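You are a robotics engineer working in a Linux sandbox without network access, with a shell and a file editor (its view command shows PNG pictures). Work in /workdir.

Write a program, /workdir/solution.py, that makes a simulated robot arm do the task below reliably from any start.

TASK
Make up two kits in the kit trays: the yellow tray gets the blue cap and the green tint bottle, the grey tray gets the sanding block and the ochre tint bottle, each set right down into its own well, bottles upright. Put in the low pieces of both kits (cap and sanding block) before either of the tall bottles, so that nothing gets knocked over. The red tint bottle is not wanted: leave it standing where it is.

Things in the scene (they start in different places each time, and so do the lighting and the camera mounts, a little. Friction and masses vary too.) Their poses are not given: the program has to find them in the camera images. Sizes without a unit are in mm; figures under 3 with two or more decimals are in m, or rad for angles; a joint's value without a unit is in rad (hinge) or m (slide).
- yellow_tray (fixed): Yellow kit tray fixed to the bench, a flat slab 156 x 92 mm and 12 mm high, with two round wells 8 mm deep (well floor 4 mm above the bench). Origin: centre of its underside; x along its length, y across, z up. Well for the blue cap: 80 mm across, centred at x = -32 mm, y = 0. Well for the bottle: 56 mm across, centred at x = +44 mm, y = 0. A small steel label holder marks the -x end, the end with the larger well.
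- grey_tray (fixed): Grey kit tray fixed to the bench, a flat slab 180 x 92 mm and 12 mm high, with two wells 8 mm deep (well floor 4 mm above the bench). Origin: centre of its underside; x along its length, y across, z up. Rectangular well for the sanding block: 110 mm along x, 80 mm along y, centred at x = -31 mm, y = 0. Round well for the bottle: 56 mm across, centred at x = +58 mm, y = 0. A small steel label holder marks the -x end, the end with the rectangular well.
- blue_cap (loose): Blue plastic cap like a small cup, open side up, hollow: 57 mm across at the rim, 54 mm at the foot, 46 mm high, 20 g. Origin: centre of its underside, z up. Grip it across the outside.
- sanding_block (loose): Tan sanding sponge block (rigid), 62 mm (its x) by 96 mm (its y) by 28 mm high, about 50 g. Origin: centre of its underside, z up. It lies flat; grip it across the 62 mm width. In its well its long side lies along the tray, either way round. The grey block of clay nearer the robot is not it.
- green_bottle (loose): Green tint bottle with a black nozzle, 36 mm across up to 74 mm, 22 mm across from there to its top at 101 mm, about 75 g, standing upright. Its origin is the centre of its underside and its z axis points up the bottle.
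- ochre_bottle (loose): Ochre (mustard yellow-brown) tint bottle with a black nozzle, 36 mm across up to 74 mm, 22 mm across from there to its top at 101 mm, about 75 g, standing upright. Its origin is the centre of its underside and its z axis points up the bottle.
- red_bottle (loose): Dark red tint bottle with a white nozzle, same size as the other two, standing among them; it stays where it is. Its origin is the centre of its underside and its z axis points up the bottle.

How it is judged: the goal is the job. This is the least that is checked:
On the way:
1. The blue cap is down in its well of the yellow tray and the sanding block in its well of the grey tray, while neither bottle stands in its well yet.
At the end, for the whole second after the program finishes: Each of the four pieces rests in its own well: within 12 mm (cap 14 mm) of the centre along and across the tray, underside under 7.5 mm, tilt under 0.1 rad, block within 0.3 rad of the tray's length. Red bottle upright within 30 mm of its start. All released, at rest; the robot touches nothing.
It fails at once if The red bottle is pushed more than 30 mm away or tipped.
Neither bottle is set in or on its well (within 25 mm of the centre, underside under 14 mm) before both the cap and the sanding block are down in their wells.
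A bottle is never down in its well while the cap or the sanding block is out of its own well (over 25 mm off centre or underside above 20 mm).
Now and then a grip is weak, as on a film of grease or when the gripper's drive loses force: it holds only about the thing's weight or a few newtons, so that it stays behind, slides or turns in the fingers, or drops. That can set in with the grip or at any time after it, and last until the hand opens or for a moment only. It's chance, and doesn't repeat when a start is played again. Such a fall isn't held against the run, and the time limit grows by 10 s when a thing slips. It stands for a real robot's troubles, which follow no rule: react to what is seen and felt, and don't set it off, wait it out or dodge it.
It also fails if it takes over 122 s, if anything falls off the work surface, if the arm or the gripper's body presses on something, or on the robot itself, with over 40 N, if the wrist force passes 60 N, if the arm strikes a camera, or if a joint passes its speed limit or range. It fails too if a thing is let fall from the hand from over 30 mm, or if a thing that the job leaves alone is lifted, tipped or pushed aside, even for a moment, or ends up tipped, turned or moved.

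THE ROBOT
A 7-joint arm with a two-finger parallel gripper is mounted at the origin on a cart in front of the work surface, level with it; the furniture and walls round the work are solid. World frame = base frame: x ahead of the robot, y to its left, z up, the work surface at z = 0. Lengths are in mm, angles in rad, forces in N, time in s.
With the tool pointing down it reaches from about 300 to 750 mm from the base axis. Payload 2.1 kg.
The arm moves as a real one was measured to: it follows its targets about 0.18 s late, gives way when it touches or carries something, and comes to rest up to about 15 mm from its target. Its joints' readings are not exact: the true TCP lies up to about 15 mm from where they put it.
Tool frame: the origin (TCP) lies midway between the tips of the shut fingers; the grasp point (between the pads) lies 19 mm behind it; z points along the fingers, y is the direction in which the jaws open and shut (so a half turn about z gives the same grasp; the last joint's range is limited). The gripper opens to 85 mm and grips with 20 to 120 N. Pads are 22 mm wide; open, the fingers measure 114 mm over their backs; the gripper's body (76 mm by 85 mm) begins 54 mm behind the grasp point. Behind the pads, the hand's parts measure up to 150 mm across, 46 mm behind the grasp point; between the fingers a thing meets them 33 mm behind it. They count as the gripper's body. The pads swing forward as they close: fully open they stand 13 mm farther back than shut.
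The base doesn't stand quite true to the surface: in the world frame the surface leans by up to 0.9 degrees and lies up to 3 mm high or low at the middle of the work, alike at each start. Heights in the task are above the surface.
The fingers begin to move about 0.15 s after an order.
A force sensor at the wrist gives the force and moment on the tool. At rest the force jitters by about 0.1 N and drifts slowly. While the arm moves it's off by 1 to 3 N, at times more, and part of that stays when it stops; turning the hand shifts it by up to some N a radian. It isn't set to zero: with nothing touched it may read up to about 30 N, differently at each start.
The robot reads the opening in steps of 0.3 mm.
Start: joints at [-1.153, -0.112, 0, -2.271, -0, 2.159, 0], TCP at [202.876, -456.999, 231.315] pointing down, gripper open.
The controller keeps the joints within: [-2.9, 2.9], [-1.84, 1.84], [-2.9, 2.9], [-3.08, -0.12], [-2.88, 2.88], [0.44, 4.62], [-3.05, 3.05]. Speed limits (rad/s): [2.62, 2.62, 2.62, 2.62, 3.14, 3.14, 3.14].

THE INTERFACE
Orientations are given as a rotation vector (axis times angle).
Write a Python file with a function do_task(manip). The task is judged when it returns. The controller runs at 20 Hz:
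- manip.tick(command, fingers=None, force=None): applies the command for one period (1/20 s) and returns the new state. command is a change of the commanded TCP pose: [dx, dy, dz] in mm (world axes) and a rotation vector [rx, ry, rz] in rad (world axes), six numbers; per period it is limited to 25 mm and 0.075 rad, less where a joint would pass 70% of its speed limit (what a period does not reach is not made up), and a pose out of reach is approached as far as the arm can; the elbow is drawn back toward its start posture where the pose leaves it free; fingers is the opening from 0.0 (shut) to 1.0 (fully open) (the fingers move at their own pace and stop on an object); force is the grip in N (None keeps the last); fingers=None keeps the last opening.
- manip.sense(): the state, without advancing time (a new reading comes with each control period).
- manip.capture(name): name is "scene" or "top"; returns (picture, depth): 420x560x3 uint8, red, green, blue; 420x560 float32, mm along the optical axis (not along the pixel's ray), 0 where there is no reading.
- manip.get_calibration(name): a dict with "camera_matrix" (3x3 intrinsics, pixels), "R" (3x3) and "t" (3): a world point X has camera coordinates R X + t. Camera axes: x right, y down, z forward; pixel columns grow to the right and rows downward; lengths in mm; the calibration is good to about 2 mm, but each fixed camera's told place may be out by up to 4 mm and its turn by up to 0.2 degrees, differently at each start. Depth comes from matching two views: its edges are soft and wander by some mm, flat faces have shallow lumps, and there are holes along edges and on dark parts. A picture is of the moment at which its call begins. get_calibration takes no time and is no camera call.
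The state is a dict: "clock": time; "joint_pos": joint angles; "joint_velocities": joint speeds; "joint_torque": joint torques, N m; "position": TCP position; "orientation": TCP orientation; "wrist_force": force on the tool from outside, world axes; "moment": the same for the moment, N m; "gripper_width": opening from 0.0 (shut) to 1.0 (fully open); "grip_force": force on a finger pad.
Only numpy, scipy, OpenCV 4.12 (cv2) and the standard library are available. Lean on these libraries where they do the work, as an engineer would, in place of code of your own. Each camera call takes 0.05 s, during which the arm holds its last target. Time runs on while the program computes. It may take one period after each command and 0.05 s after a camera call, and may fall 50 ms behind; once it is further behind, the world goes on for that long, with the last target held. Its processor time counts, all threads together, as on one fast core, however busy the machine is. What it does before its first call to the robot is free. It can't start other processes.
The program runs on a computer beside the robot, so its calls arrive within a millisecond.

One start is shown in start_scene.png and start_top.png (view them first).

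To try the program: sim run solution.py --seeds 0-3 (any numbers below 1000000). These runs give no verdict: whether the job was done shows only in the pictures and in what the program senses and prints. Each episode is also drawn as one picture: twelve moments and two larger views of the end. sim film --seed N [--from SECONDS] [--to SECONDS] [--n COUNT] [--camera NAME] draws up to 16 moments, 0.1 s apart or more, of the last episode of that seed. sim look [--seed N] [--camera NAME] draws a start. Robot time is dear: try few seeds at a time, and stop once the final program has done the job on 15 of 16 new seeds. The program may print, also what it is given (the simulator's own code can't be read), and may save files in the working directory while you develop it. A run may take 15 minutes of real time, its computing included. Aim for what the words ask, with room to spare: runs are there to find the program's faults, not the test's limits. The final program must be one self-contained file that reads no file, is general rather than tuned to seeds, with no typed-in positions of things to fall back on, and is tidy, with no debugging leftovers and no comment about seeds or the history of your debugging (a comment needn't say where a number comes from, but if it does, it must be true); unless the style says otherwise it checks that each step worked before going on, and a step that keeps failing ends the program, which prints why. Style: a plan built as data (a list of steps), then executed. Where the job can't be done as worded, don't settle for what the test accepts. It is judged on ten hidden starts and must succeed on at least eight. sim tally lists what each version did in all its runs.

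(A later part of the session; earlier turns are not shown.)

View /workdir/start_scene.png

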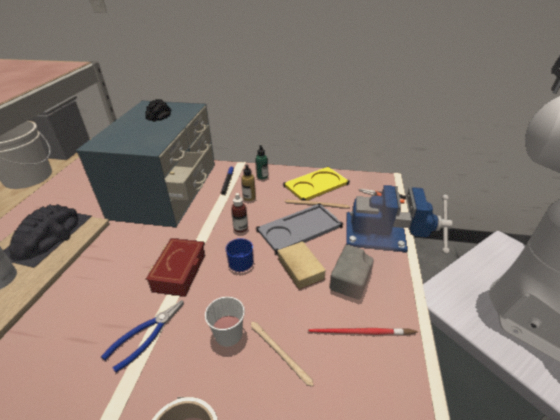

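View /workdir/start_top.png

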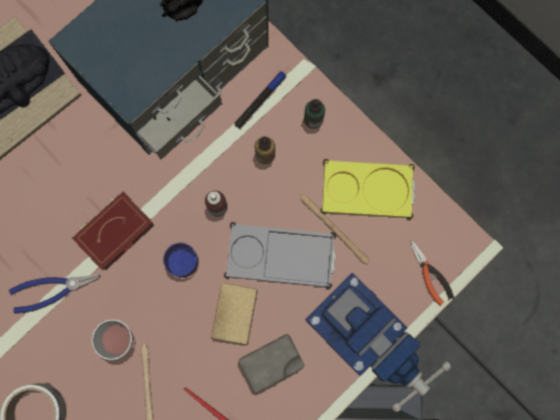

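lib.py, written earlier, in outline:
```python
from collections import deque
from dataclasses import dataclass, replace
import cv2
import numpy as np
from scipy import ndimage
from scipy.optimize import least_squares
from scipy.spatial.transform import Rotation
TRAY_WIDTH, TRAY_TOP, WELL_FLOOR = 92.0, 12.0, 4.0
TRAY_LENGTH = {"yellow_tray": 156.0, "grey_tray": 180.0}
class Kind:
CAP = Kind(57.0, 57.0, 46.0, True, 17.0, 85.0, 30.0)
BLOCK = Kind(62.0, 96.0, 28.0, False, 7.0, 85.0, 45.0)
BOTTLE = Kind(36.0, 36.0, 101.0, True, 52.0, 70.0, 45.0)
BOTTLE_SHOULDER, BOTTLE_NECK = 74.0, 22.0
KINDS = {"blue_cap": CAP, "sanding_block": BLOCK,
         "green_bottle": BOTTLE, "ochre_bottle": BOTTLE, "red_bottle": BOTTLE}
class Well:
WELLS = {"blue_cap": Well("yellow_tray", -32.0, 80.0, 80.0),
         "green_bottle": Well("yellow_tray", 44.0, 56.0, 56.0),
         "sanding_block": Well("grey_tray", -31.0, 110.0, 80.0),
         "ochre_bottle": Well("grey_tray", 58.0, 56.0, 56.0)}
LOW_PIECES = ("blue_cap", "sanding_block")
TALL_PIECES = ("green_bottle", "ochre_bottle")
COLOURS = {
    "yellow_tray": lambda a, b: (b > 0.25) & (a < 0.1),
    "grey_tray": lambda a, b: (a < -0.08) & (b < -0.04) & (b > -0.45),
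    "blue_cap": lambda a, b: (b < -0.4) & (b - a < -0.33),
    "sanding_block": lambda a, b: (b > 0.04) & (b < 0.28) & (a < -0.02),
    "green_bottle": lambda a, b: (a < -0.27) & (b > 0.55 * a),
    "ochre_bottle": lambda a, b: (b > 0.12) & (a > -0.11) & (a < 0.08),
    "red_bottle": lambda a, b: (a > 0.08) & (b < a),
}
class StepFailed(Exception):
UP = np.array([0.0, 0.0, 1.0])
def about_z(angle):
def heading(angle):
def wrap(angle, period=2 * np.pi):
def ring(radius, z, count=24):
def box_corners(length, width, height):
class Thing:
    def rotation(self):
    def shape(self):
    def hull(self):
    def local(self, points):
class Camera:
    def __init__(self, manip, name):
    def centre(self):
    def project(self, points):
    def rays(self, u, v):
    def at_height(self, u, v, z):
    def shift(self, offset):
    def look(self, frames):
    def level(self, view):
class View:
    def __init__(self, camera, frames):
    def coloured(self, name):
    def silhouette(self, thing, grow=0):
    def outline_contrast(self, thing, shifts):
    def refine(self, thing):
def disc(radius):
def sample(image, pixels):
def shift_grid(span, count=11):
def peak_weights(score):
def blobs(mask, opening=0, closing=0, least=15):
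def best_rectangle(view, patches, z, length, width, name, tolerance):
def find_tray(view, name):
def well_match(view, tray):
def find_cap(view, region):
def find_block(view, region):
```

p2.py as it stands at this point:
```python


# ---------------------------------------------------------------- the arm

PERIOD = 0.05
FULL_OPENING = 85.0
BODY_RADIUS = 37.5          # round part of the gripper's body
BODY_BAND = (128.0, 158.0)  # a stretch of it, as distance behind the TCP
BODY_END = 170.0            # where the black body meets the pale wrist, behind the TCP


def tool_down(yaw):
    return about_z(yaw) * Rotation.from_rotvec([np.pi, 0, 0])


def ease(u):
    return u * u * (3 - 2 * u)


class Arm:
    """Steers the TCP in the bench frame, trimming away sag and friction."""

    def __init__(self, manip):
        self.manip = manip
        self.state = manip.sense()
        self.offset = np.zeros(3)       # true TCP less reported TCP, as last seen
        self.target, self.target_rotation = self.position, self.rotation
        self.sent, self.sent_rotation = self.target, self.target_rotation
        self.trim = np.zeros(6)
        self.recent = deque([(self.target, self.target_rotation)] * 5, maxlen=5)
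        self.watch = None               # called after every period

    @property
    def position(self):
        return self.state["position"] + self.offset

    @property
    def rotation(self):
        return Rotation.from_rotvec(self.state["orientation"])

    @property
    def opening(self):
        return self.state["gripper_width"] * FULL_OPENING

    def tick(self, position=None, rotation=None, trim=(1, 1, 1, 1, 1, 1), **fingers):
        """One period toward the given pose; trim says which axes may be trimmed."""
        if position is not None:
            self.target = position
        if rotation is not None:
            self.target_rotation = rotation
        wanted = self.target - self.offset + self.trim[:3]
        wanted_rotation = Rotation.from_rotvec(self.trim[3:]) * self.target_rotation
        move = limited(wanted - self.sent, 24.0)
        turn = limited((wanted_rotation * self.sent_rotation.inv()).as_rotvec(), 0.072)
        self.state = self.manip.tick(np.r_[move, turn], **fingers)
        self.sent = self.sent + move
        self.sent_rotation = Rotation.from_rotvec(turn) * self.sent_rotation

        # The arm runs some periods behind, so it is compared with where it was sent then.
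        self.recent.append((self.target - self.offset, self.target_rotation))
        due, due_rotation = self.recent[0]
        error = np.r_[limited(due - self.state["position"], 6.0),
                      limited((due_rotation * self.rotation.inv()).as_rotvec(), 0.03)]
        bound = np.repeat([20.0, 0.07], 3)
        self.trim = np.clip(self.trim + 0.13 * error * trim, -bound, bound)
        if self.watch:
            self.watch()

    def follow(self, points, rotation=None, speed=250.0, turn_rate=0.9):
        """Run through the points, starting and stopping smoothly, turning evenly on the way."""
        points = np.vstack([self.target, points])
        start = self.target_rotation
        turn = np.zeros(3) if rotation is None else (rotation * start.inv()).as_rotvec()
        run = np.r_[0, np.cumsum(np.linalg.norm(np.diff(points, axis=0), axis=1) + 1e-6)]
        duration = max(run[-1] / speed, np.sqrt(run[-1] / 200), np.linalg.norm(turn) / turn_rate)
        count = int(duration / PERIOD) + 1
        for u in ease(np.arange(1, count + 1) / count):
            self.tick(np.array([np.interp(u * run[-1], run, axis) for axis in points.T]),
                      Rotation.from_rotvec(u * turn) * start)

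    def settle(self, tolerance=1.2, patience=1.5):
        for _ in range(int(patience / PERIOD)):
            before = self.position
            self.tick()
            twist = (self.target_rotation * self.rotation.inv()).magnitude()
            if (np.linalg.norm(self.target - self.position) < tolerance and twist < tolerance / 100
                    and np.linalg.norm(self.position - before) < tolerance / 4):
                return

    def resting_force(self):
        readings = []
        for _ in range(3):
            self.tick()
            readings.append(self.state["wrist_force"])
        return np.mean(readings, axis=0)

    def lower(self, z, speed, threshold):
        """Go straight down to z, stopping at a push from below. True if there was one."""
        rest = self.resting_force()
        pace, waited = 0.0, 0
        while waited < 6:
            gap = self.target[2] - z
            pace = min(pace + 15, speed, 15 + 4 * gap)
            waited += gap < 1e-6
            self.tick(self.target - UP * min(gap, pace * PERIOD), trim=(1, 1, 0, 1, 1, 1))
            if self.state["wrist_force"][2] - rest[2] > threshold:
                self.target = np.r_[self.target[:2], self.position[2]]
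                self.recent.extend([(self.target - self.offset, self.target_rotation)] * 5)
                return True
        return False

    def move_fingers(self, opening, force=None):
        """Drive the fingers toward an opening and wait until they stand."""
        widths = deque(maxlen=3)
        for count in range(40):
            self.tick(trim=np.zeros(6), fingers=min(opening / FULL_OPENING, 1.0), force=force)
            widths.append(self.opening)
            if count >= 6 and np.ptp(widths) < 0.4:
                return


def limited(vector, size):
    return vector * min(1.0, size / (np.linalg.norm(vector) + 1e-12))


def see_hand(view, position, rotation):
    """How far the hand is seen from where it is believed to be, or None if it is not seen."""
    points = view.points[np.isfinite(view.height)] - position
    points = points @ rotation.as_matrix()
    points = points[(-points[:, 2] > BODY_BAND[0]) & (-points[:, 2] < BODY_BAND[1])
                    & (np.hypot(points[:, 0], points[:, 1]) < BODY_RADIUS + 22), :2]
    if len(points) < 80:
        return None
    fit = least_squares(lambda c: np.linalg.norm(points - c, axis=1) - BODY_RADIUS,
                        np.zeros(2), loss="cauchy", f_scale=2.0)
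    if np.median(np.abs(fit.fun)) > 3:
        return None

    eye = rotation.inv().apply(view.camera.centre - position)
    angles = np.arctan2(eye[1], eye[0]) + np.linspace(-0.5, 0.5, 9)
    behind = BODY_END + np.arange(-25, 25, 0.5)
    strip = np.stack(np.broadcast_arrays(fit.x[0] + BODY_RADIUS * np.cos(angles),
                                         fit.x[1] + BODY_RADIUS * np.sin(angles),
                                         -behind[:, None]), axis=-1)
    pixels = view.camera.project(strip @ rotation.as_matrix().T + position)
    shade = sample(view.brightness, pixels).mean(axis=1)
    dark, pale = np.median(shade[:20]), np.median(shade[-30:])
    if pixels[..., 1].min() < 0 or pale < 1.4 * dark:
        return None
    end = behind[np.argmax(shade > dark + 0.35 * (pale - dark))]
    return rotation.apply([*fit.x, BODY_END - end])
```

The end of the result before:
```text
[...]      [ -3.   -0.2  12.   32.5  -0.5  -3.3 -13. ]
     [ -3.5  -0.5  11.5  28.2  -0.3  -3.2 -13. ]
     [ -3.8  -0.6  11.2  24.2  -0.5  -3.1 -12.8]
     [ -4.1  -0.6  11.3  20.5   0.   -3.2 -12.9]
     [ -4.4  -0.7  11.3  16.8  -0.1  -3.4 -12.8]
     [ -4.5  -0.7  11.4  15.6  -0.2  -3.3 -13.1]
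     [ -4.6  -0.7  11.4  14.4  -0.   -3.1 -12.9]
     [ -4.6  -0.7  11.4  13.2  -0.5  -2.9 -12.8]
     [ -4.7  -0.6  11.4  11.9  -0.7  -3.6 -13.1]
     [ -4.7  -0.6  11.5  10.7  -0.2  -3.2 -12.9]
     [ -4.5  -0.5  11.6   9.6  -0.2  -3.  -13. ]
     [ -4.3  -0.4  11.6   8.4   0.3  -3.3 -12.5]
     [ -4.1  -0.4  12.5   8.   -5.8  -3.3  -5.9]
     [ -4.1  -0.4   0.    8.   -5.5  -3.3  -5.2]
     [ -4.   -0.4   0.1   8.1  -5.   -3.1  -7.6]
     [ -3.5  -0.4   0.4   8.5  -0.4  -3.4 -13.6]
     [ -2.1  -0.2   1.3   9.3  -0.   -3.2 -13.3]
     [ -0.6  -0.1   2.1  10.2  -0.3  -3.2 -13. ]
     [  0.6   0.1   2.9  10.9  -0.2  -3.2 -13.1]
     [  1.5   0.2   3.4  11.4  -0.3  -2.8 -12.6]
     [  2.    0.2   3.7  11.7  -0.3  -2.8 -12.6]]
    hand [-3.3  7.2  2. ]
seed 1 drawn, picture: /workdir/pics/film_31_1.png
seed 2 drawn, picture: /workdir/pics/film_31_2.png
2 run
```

```bash
cd /workdir; cat > t4.py <<'E'
import numpy as np,pickle,cv2
from scipy.spatial.transform import Rotation as Ro
np.set_printoptions(precision=4,suppress=True,linewidth=220)
DH=[(0,333,0),(0,0,-1),(0,316,1),(82.5,0,1),(-82.5,384,-1),(0,0,1),(88,0,1)]
def fk(q,tool=0):
    T=np.eye(4);o=[];z=[]
    for (a,d,al),t in zip(DH,q):
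        ca,sa=np.cos(al*np.pi/2),np.sin(al*np.pi/2);c,s=np.cos(t),np.sin(t)
        T=T@np.array([[c,-s,0,a],[s*ca,c*ca,-sa,-sa*d],[s*sa,c*sa,ca,ca*d],[0,0,0,1]]);o.append(T[:3,3]);z.append(T[:3,2])
    p=T[:3,3]+tool*T[:3,2];o=np.array(o);z=np.array(z)
    return p,T[:3,:3],np.vstack([np.cross(z,p-o).T,z.T])
L=pickle.load(open('arm/a232_log.pkl','rb'))['log']
for i in (0,100,300):
    s=L[i][2];p,R,J=fk(s['joint_pos']);print(R.T@(s['position']-p),(Ro.from_matrix(R).inv()*Ro.from_rotvec(s['orientation'])).as_rotvec())
tool=(R.T@(s['position']-p))[2];off=Ro.from_matrix(R).inv()*Ro.from_rotvec(s['orientation'])
Q=np.array([l[2]['joint_pos'] for l in L]);QC=[];qc=np.array([-1.153,-.112,0,-2.271,0,2.159,0]);q0=qc.copy()
import sys
for cp,cr,s in L:
    for it in range(4):
        p,R,J=fk(qc,tool);e=np.r_[cp-p,(Ro.from_rotvec(cr)*(Ro.from_matrix(R)*off).inv()).as_rotvec()]
        Jp=np.linalg.pinv(J);qc=qc+Jp@e
        if it==0: qc=qc+(np.eye(7)-Jp@J)@(q0-qc)*0
        n=np.linalg.svd(J)[2][-1];qc=qc+n*(Q[min(len(QC)+4,len(Q)-1),2]-qc[2])/n[2]*(it<3)
    QC.append(qc)
QC=np.array(QC);pickle.dump((Q,QC),open('arm/q.pkl','wb'))
im=np.full((7*230,1900,3),255,'u1');E=QC[:-4]-Q[4:];V=np.gradient(QC,axis=0)[:-4]*20;x=np.arange(len(E))*1900/len(E)
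for j in range(7):
    y=115+230*j
    for k in (-.02,-.01,0,.01,.02): cv2.line(im,(0,int(y-k*4000)),(1900,int(y-k*4000)),(200,200,200) if k else (0,0,0))
    cv2.polylines(im,[np.c_[x,y-E[:,j]*4000].astype('i4')],0,(0,0,255),2);cv2.polylines(im,[np.c_[x,y-np.clip(V[:,j],-.5,.5)*200].astype('i4')],0,(255,0,0));cv2.polylines(im,[np.c_[x,y-np.clip(np.gradient(Q[4:,j])*20,-.5,.5)*200].astype('i4')],0,(0,160,0))
cv2.imwrite('pics/g.png',im)
E
python3 t4.py
```

View /workdir/pics/g.png

```text
[  0.   -0.  280.4] [ 0. -0.  0.]
[ -0.   -0.  280.4] [ 0. -0. -0.]
[ -0.   -0.  280.4] [ 0. -0.  0.]
```

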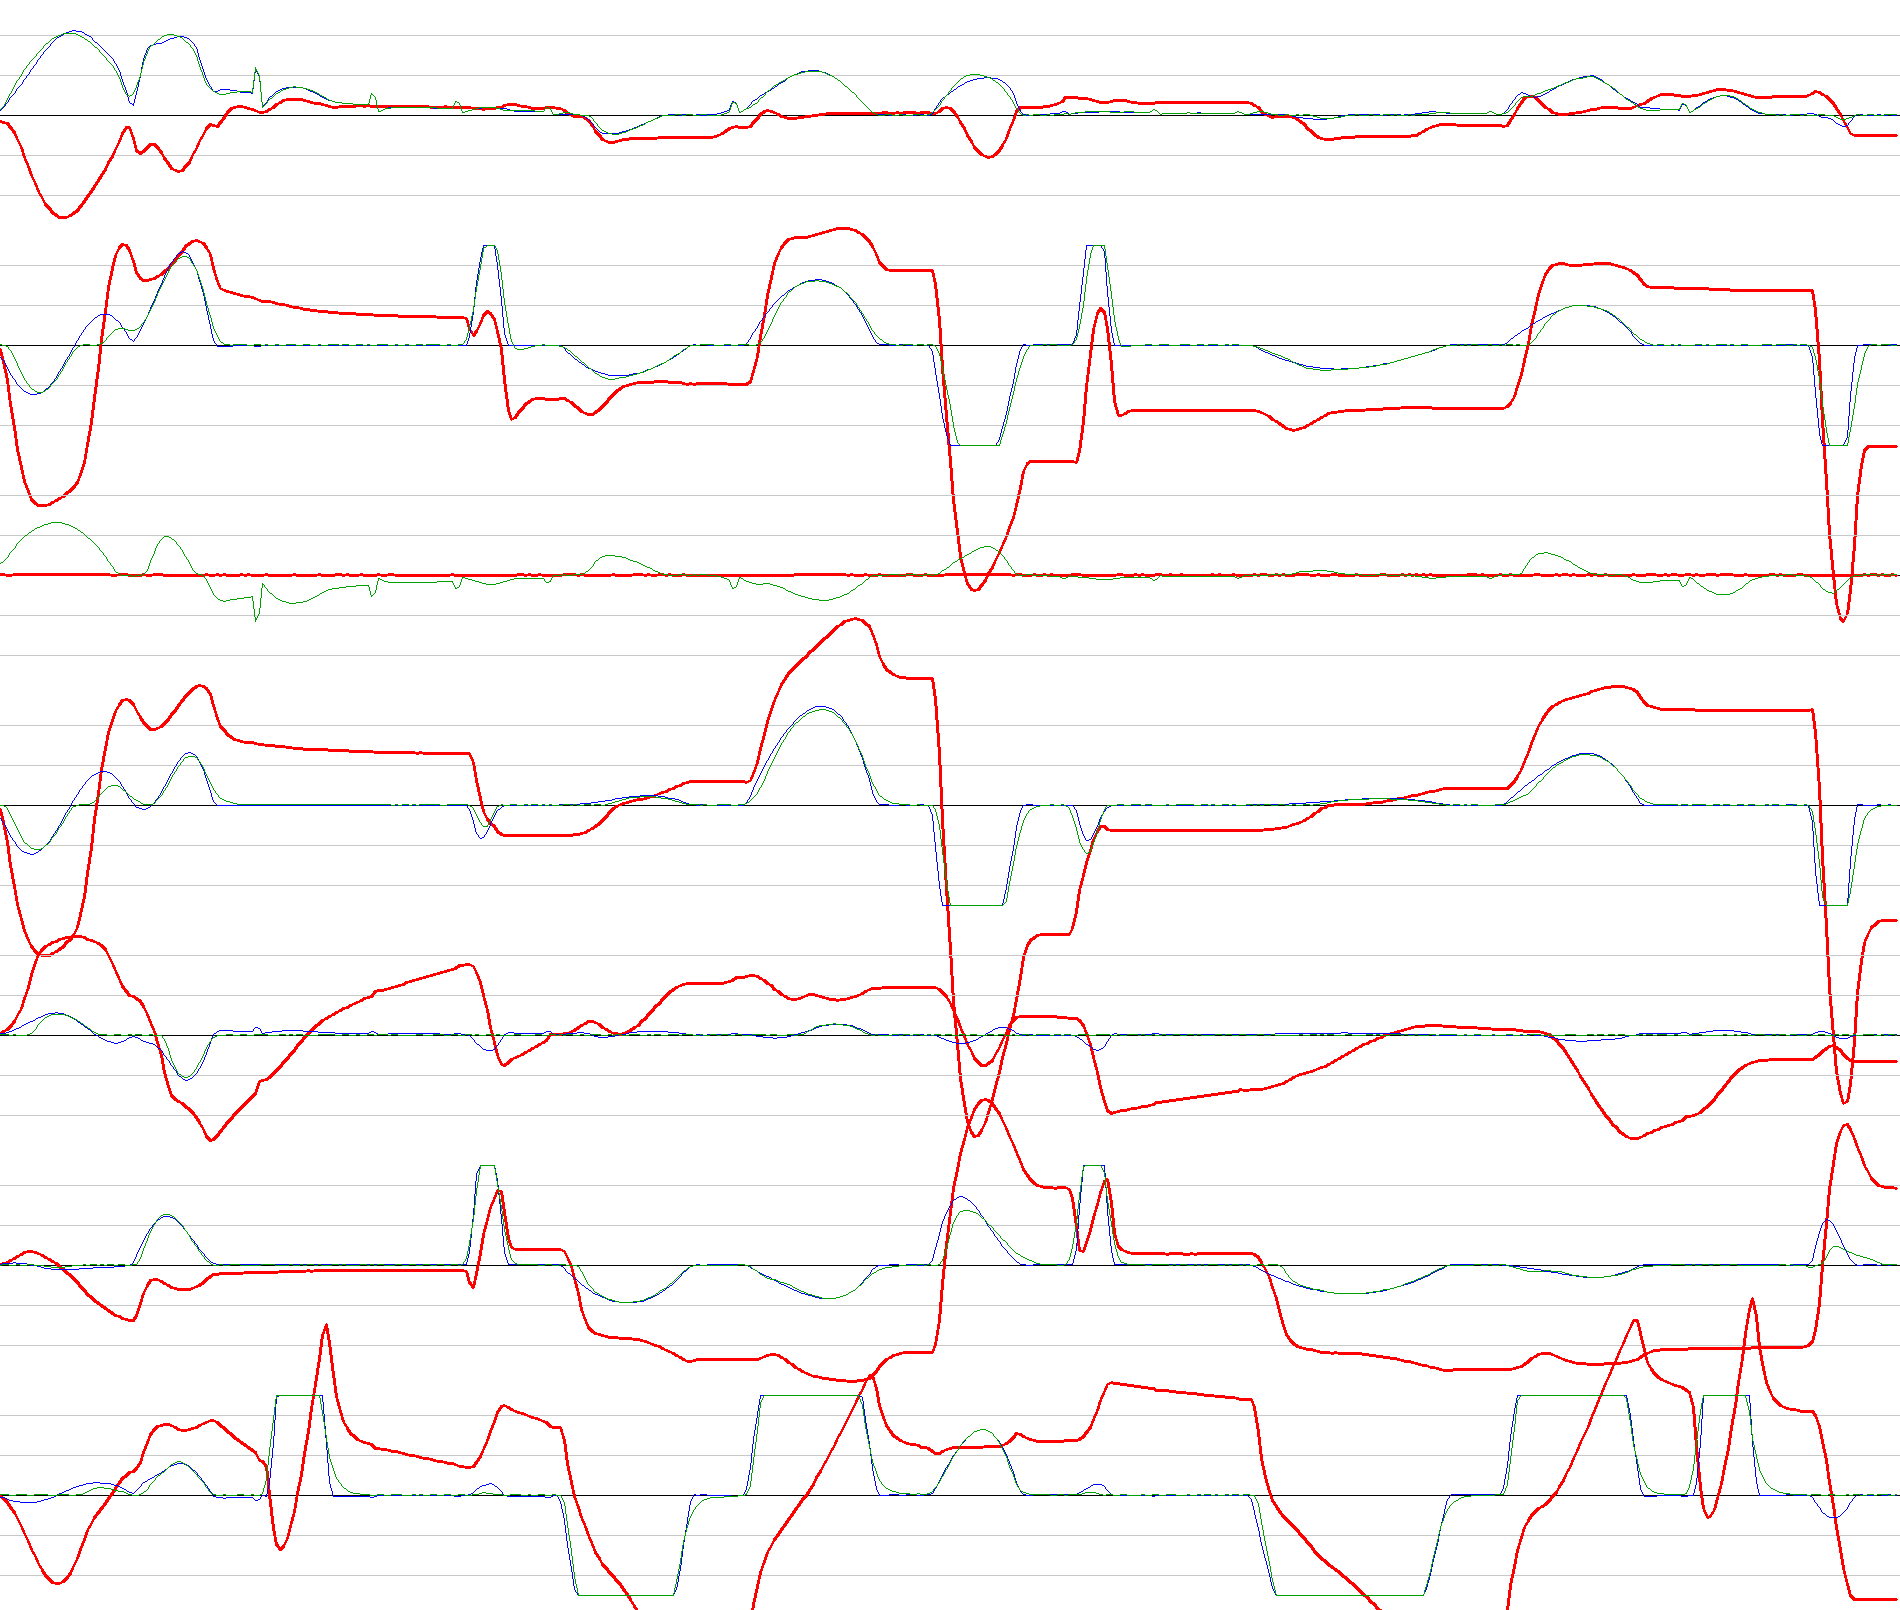

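```bash
cd /workdir; cat > model.py <<'E'
import numpy as np,pickle
from scipy.spatial.transform import Rotation as Ro
exec('DH='+open('t4.py').read().split('DH=')[1].split('L=pickle')[0])
Q0=np.array([-1.153,-.112,0,-2.271,0,2.159,0]);S=np.array([1e-3]*3+[1]*3)[:,None]
class Sim:
    def __init__(s,x):
        s.x=x;s.q=Q0.copy();s.qc=Q0.copy();s.v=np.zeros(7);p,R,_=fk(Q0,280.4);s.cp=p;s.cr=Ro.from_matrix(R);s.h=[Q0.copy()]*4;s.t=0;s.f=np.zeros(7)
    def sense(s):
        p,R,_=fk(s.q,280.4);return dict(position=p,orientation=Ro.from_matrix(R).as_rotvec(),joint_pos=s.q,wrist_force=np.zeros(3),gripper_width=1,clock=s.t)
    def tick(s,c,**k):
        s.cp=s.cp+c[:3];s.cr=Ro.from_rotvec(c[3:])*s.cr;x=s.x
        for it in range(2):
            p,R,J=fk(s.qc,280.4);J=J*S;e=np.r_[(s.cp-p)/1000,(s.cr*Ro.from_matrix(R).inv()).as_rotvec()];Jp=np.linalg.pinv(J)
            s.qc=s.qc+Jp@e+(it==0)*x[13]*.05*(np.eye(7)-Jp@J)@(Q0-s.qc)
        s.h=s.h[1:]+[s.qc];J=fk(s.q,x[14]*107)[2]*S
        K=J.T@np.diag([750*x[7]]*3+[15*x[8]]*3)@J+np.diag([40,30,50,25,35,25,10])*x[9]
        D=J.T@np.diag([37]*3+[2]*3)@J*x[10]+np.diag([4,6,5,5,3,2,1])*x[11];M=np.diag([1.2,1.6,.9,.9,.15,.15,.1])*x[15];dt=.0125
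        A=M/dt+D+K*dt;H=np.array(s.h)
        for i in range(4):
            u=np.clip(2+(i+1)/4-x[12],0,2.9999);k=int(u);qc=H[k]+(u-k)*(H[k+1]-H[k]);b=K@(qc-s.q)+M@s.v/dt;v=s.v.copy()
            for _ in range(5):
                for j in range(7):
                    r=b[j]-A[j]@v+A[j,j]*v[j];v[j]=np.sign(r)*max(abs(r)-x[j],0)/A[j,j]
            s.v=v;s.q=s.q+v*dt
        s.t+=.05;return s.sense()
if __name__=='__main__':
    from scipy.optimize import least_squares
    from multiprocessing import Pool
    L=pickle.load(open('arm/a232_log.pkl','rb'))['log']
    def res(x):
        s=Sim(x);o=[]
        for cp,cr,st in L:
            r=s.tick(np.r_[cp-s.cp,(Ro.from_rotvec(cr)*s.cr.inv()).as_rotvec()])
            o.append(np.r_[r['position']-st['position'],200*(Ro.from_rotvec(r['orientation'])*Ro.from_rotvec(st['orientation']).inv()).as_rotvec()])
        return np.ravel(o)
    with Pool(4) as P:
        def jac(x):
            r=P.map(res,[x]+[x+.02*e for e in np.eye(len(x))]);return (np.array(r[1:])-r[0]).T/.02
        f=least_squares(res,np.r_[1,1,1,1,.6,.4,.4,1,1,1,1,1,.5,1,1,1],jac,bounds=(0.01,5),max_nfev=14,loss='soft_l1')
    print(f.x.round(2),f.fun.reshape(-1,6).std(0));np.save('arm/x.npy',f.x)
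E
time OMP_NUM_THREADS=1 python3 model.py
```

```text
[0.19 2.43 0.01 2.36 0.81 0.76 1.23 1.39 2.7  1.57 1.59 1.01 2.42 0.91
 1.01 0.69] [1.932739   2.32172903 1.27505961 1.53389486 1.10889623 1.86920144]

real	0m41.586s
user	2m4.112s
sys	0m0.180s
```

```bash
cd /workdir; cat > t5.py <<'E'
import lib,model,numpy as np,re
from multiprocessing import Pool
from scipy.spatial.transform import Rotation
np.set_printoptions(precision=1,suppress=True,linewidth=220)
x=np.load('arm/x.npy');src=open('p1.py').read()+open('p2.py').read()
def run(a):
    g,kp,n,gr,sat=a;s=src.replace('0.13 * error * trim',f'np.repeat([{g},{gr}],3) * error * trim').replace('self.offset + self.trim[:3]',f'self.offset + self.trim[:3]+{kp}*getattr(self,"e",np.zeros(6))[:3]').replace('        bound =','        self.e=error\n        bound =').replace('5, maxlen=5',f'{n}, maxlen={n}').replace('trim=(1, 1, 0, 1, 1, 1)','').replace('"], 6.0)',f'"], {sat})')
    G={'__name__':'lib'};exec(s,G);A=G['Arm'](model.Sim(x));UP=lib.UP;o=[]
    A.follow([[430,-150,220]],lib.tool_down(0),speed=300)
    for p,yaw in [((410,400),0),((545,50),1.57),((330,300),.5),((430,180),0),((670,150),-.7),((545,120),-.7),((510,325),.7),((425,265),0)]:
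        p=np.r_[p,0.];A.follow([p+UP*110],lib.tool_down(yaw));A.follow([p+UP*45]);t=A.state['clock'];A.settle(2.0,1.0);t=A.state['clock']-t
        log=[];A.watch=lambda:log.append(A.position-A.target);A.lower(10,35,4);A.watch=None;log=np.array(log);e=np.hypot(log[:,0],log[:,1])
        o.append([t,e[:3].max(),e.max(),e[-12:].max(),abs(log[-1,2]),(A.rotation*A.target_rotation.inv()).magnitude()*1000]);A.follow([p+UP*110])
    return a,np.mean(o,0),np.max(o,0)
with Pool(4) as P:
    for r in P.map(run,[(g,kp,n,gr,sat) for g in(.1,.16,.24) for kp in(0,.5) for n in(4,5) for gr in (.05,.15) for sat in (3,)]): print(*r)
E
OMP_NUM_THREADS=1 python3 t5.py
```

```text
(0.1, 0, 4, 0.05, 3) [0.9 3.6 4.2 2.  1.1 5.1] [ 1.   6.9  6.9  4.8  1.7 13.6]
(0.1, 0, 4, 0.15, 3) [0.9 3.7 4.5 2.7 0.9 2.3] [1.  7.6 7.6 4.4 1.7 4.6]
(0.1, 0, 5, 0.05, 3) [0.9 2.5 3.  1.8 0.5 5.1] [ 1.   5.4  5.4  4.2  2.3 11.8]
(0.1, 0, 5, 0.15, 3) [0.9 2.2 3.4 2.4 0.7 2.2] [1.  4.3 5.  5.  2.6 4.8]
(0.1, 0.5, 4, 0.05, 3) [1.  2.8 3.6 2.  0.8 5.4] [ 1.   5.4  5.7  5.4  1.4 12.3]
(0.1, 0.5, 4, 0.15, 3) [1.  3.2 4.3 2.9 0.7 2.7] [1.  7.1 7.1 4.5 1.5 5.8]
(0.1, 0.5, 5, 0.05, 3) [0.8 2.1 2.9 1.9 0.5 4.7] [ 1.   3.5  5.1  4.8  1.6 12.5]
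(0.1, 0.5, 5, 0.15, 3) [0.7 1.5 3.  2.  0.4 2.6] [1.  2.3 6.1 4.6 1.2 6. ]
(0.16, 0, 4, 0.05, 3) [1.  3.2 4.1 2.8 1.  5.3] [ 1.   5.8  6.7  6.6  1.9 13.9]
(0.16, 0, 4, 0.15, 3) [1.  3.  4.5 3.9 0.8 3.1] [1.  6.1 6.5 5.8 1.9 5.9]
(0.16, 0, 5, 0.05, 3) [0.8 1.8 2.8 2.2 0.5 4.7] [ 1.   2.9  5.6  5.5  2.1 11.5]
(0.16, 0, 5, 0.15, 3) [0.8 1.3 3.2 2.5 0.3 2.6] [1.  2.7 5.8 5.8 1.5 7. ]
(0.16, 0.5, 4, 0.05, 3) [1.  2.4 3.9 3.2 0.9 6.2] [ 1.   5.   6.5  6.1  2.  12.8]
(0.16, 0.5, 4, 0.15, 3) [0.9 2.7 4.3 3.6 1.  2.9] [1.  4.8 6.1 5.2 1.8 5.6]
(0.16, 0.5, 5, 0.05, 3) [0.8 1.1 2.8 2.1 0.3 5.6] [ 1.   2.5  5.6  5.1  1.  12.7]
(0.16, 0.5, 5, 0.15, 3) [0.8 1.6 3.6 3.3 0.5 3.1] [1.  2.9 5.4 4.7 1.2 7.1]
(0.24, 0, 4, 0.05, 3) [1.  3.2 5.6 5.3 1.3 7.2] [ 1.   4.1  8.3  7.8  2.3 14.2]
(0.24, 0, 4, 0.15, 3) [1.  2.8 5.5 4.8 1.2 4.7] [1.  4.4 7.8 7.  2.  7.1]
(0.24, 0, 5, 0.05, 3) [0.9 2.4 4.1 3.9 0.5 6.2] [ 1.   3.5  8.4  7.9  1.6 13.2]
(0.24, 0, 5, 0.15, 3) [1.  2.  4.7 4.1 0.3 4.8] [1.  2.8 6.8 5.7 0.9 7.9]
(0.24, 0.5, 4, 0.05, 3) [1.  2.8 5.3 4.2 1.1 8.1] [ 1.   4.8  8.3  7.   1.6 13.7]
(0.24, 0.5, 4, 0.15, 3) [1.  2.1 5.  3.8 1.2 5. ] [1.  5.2 6.7 5.7 1.8 7.6]
(0.24, 0.5, 5, 0.05, 3) [0.9 1.9 3.9 3.3 0.5 7.6] [ 1.   4.5  7.6  6.7  1.4 14.7]
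(0.24, 0.5, 5, 0.15, 3) [0.9 1.5 4.1 3.3 0.2 3.9] [1.  5.  5.5 5.2 0.5 6.1]
```

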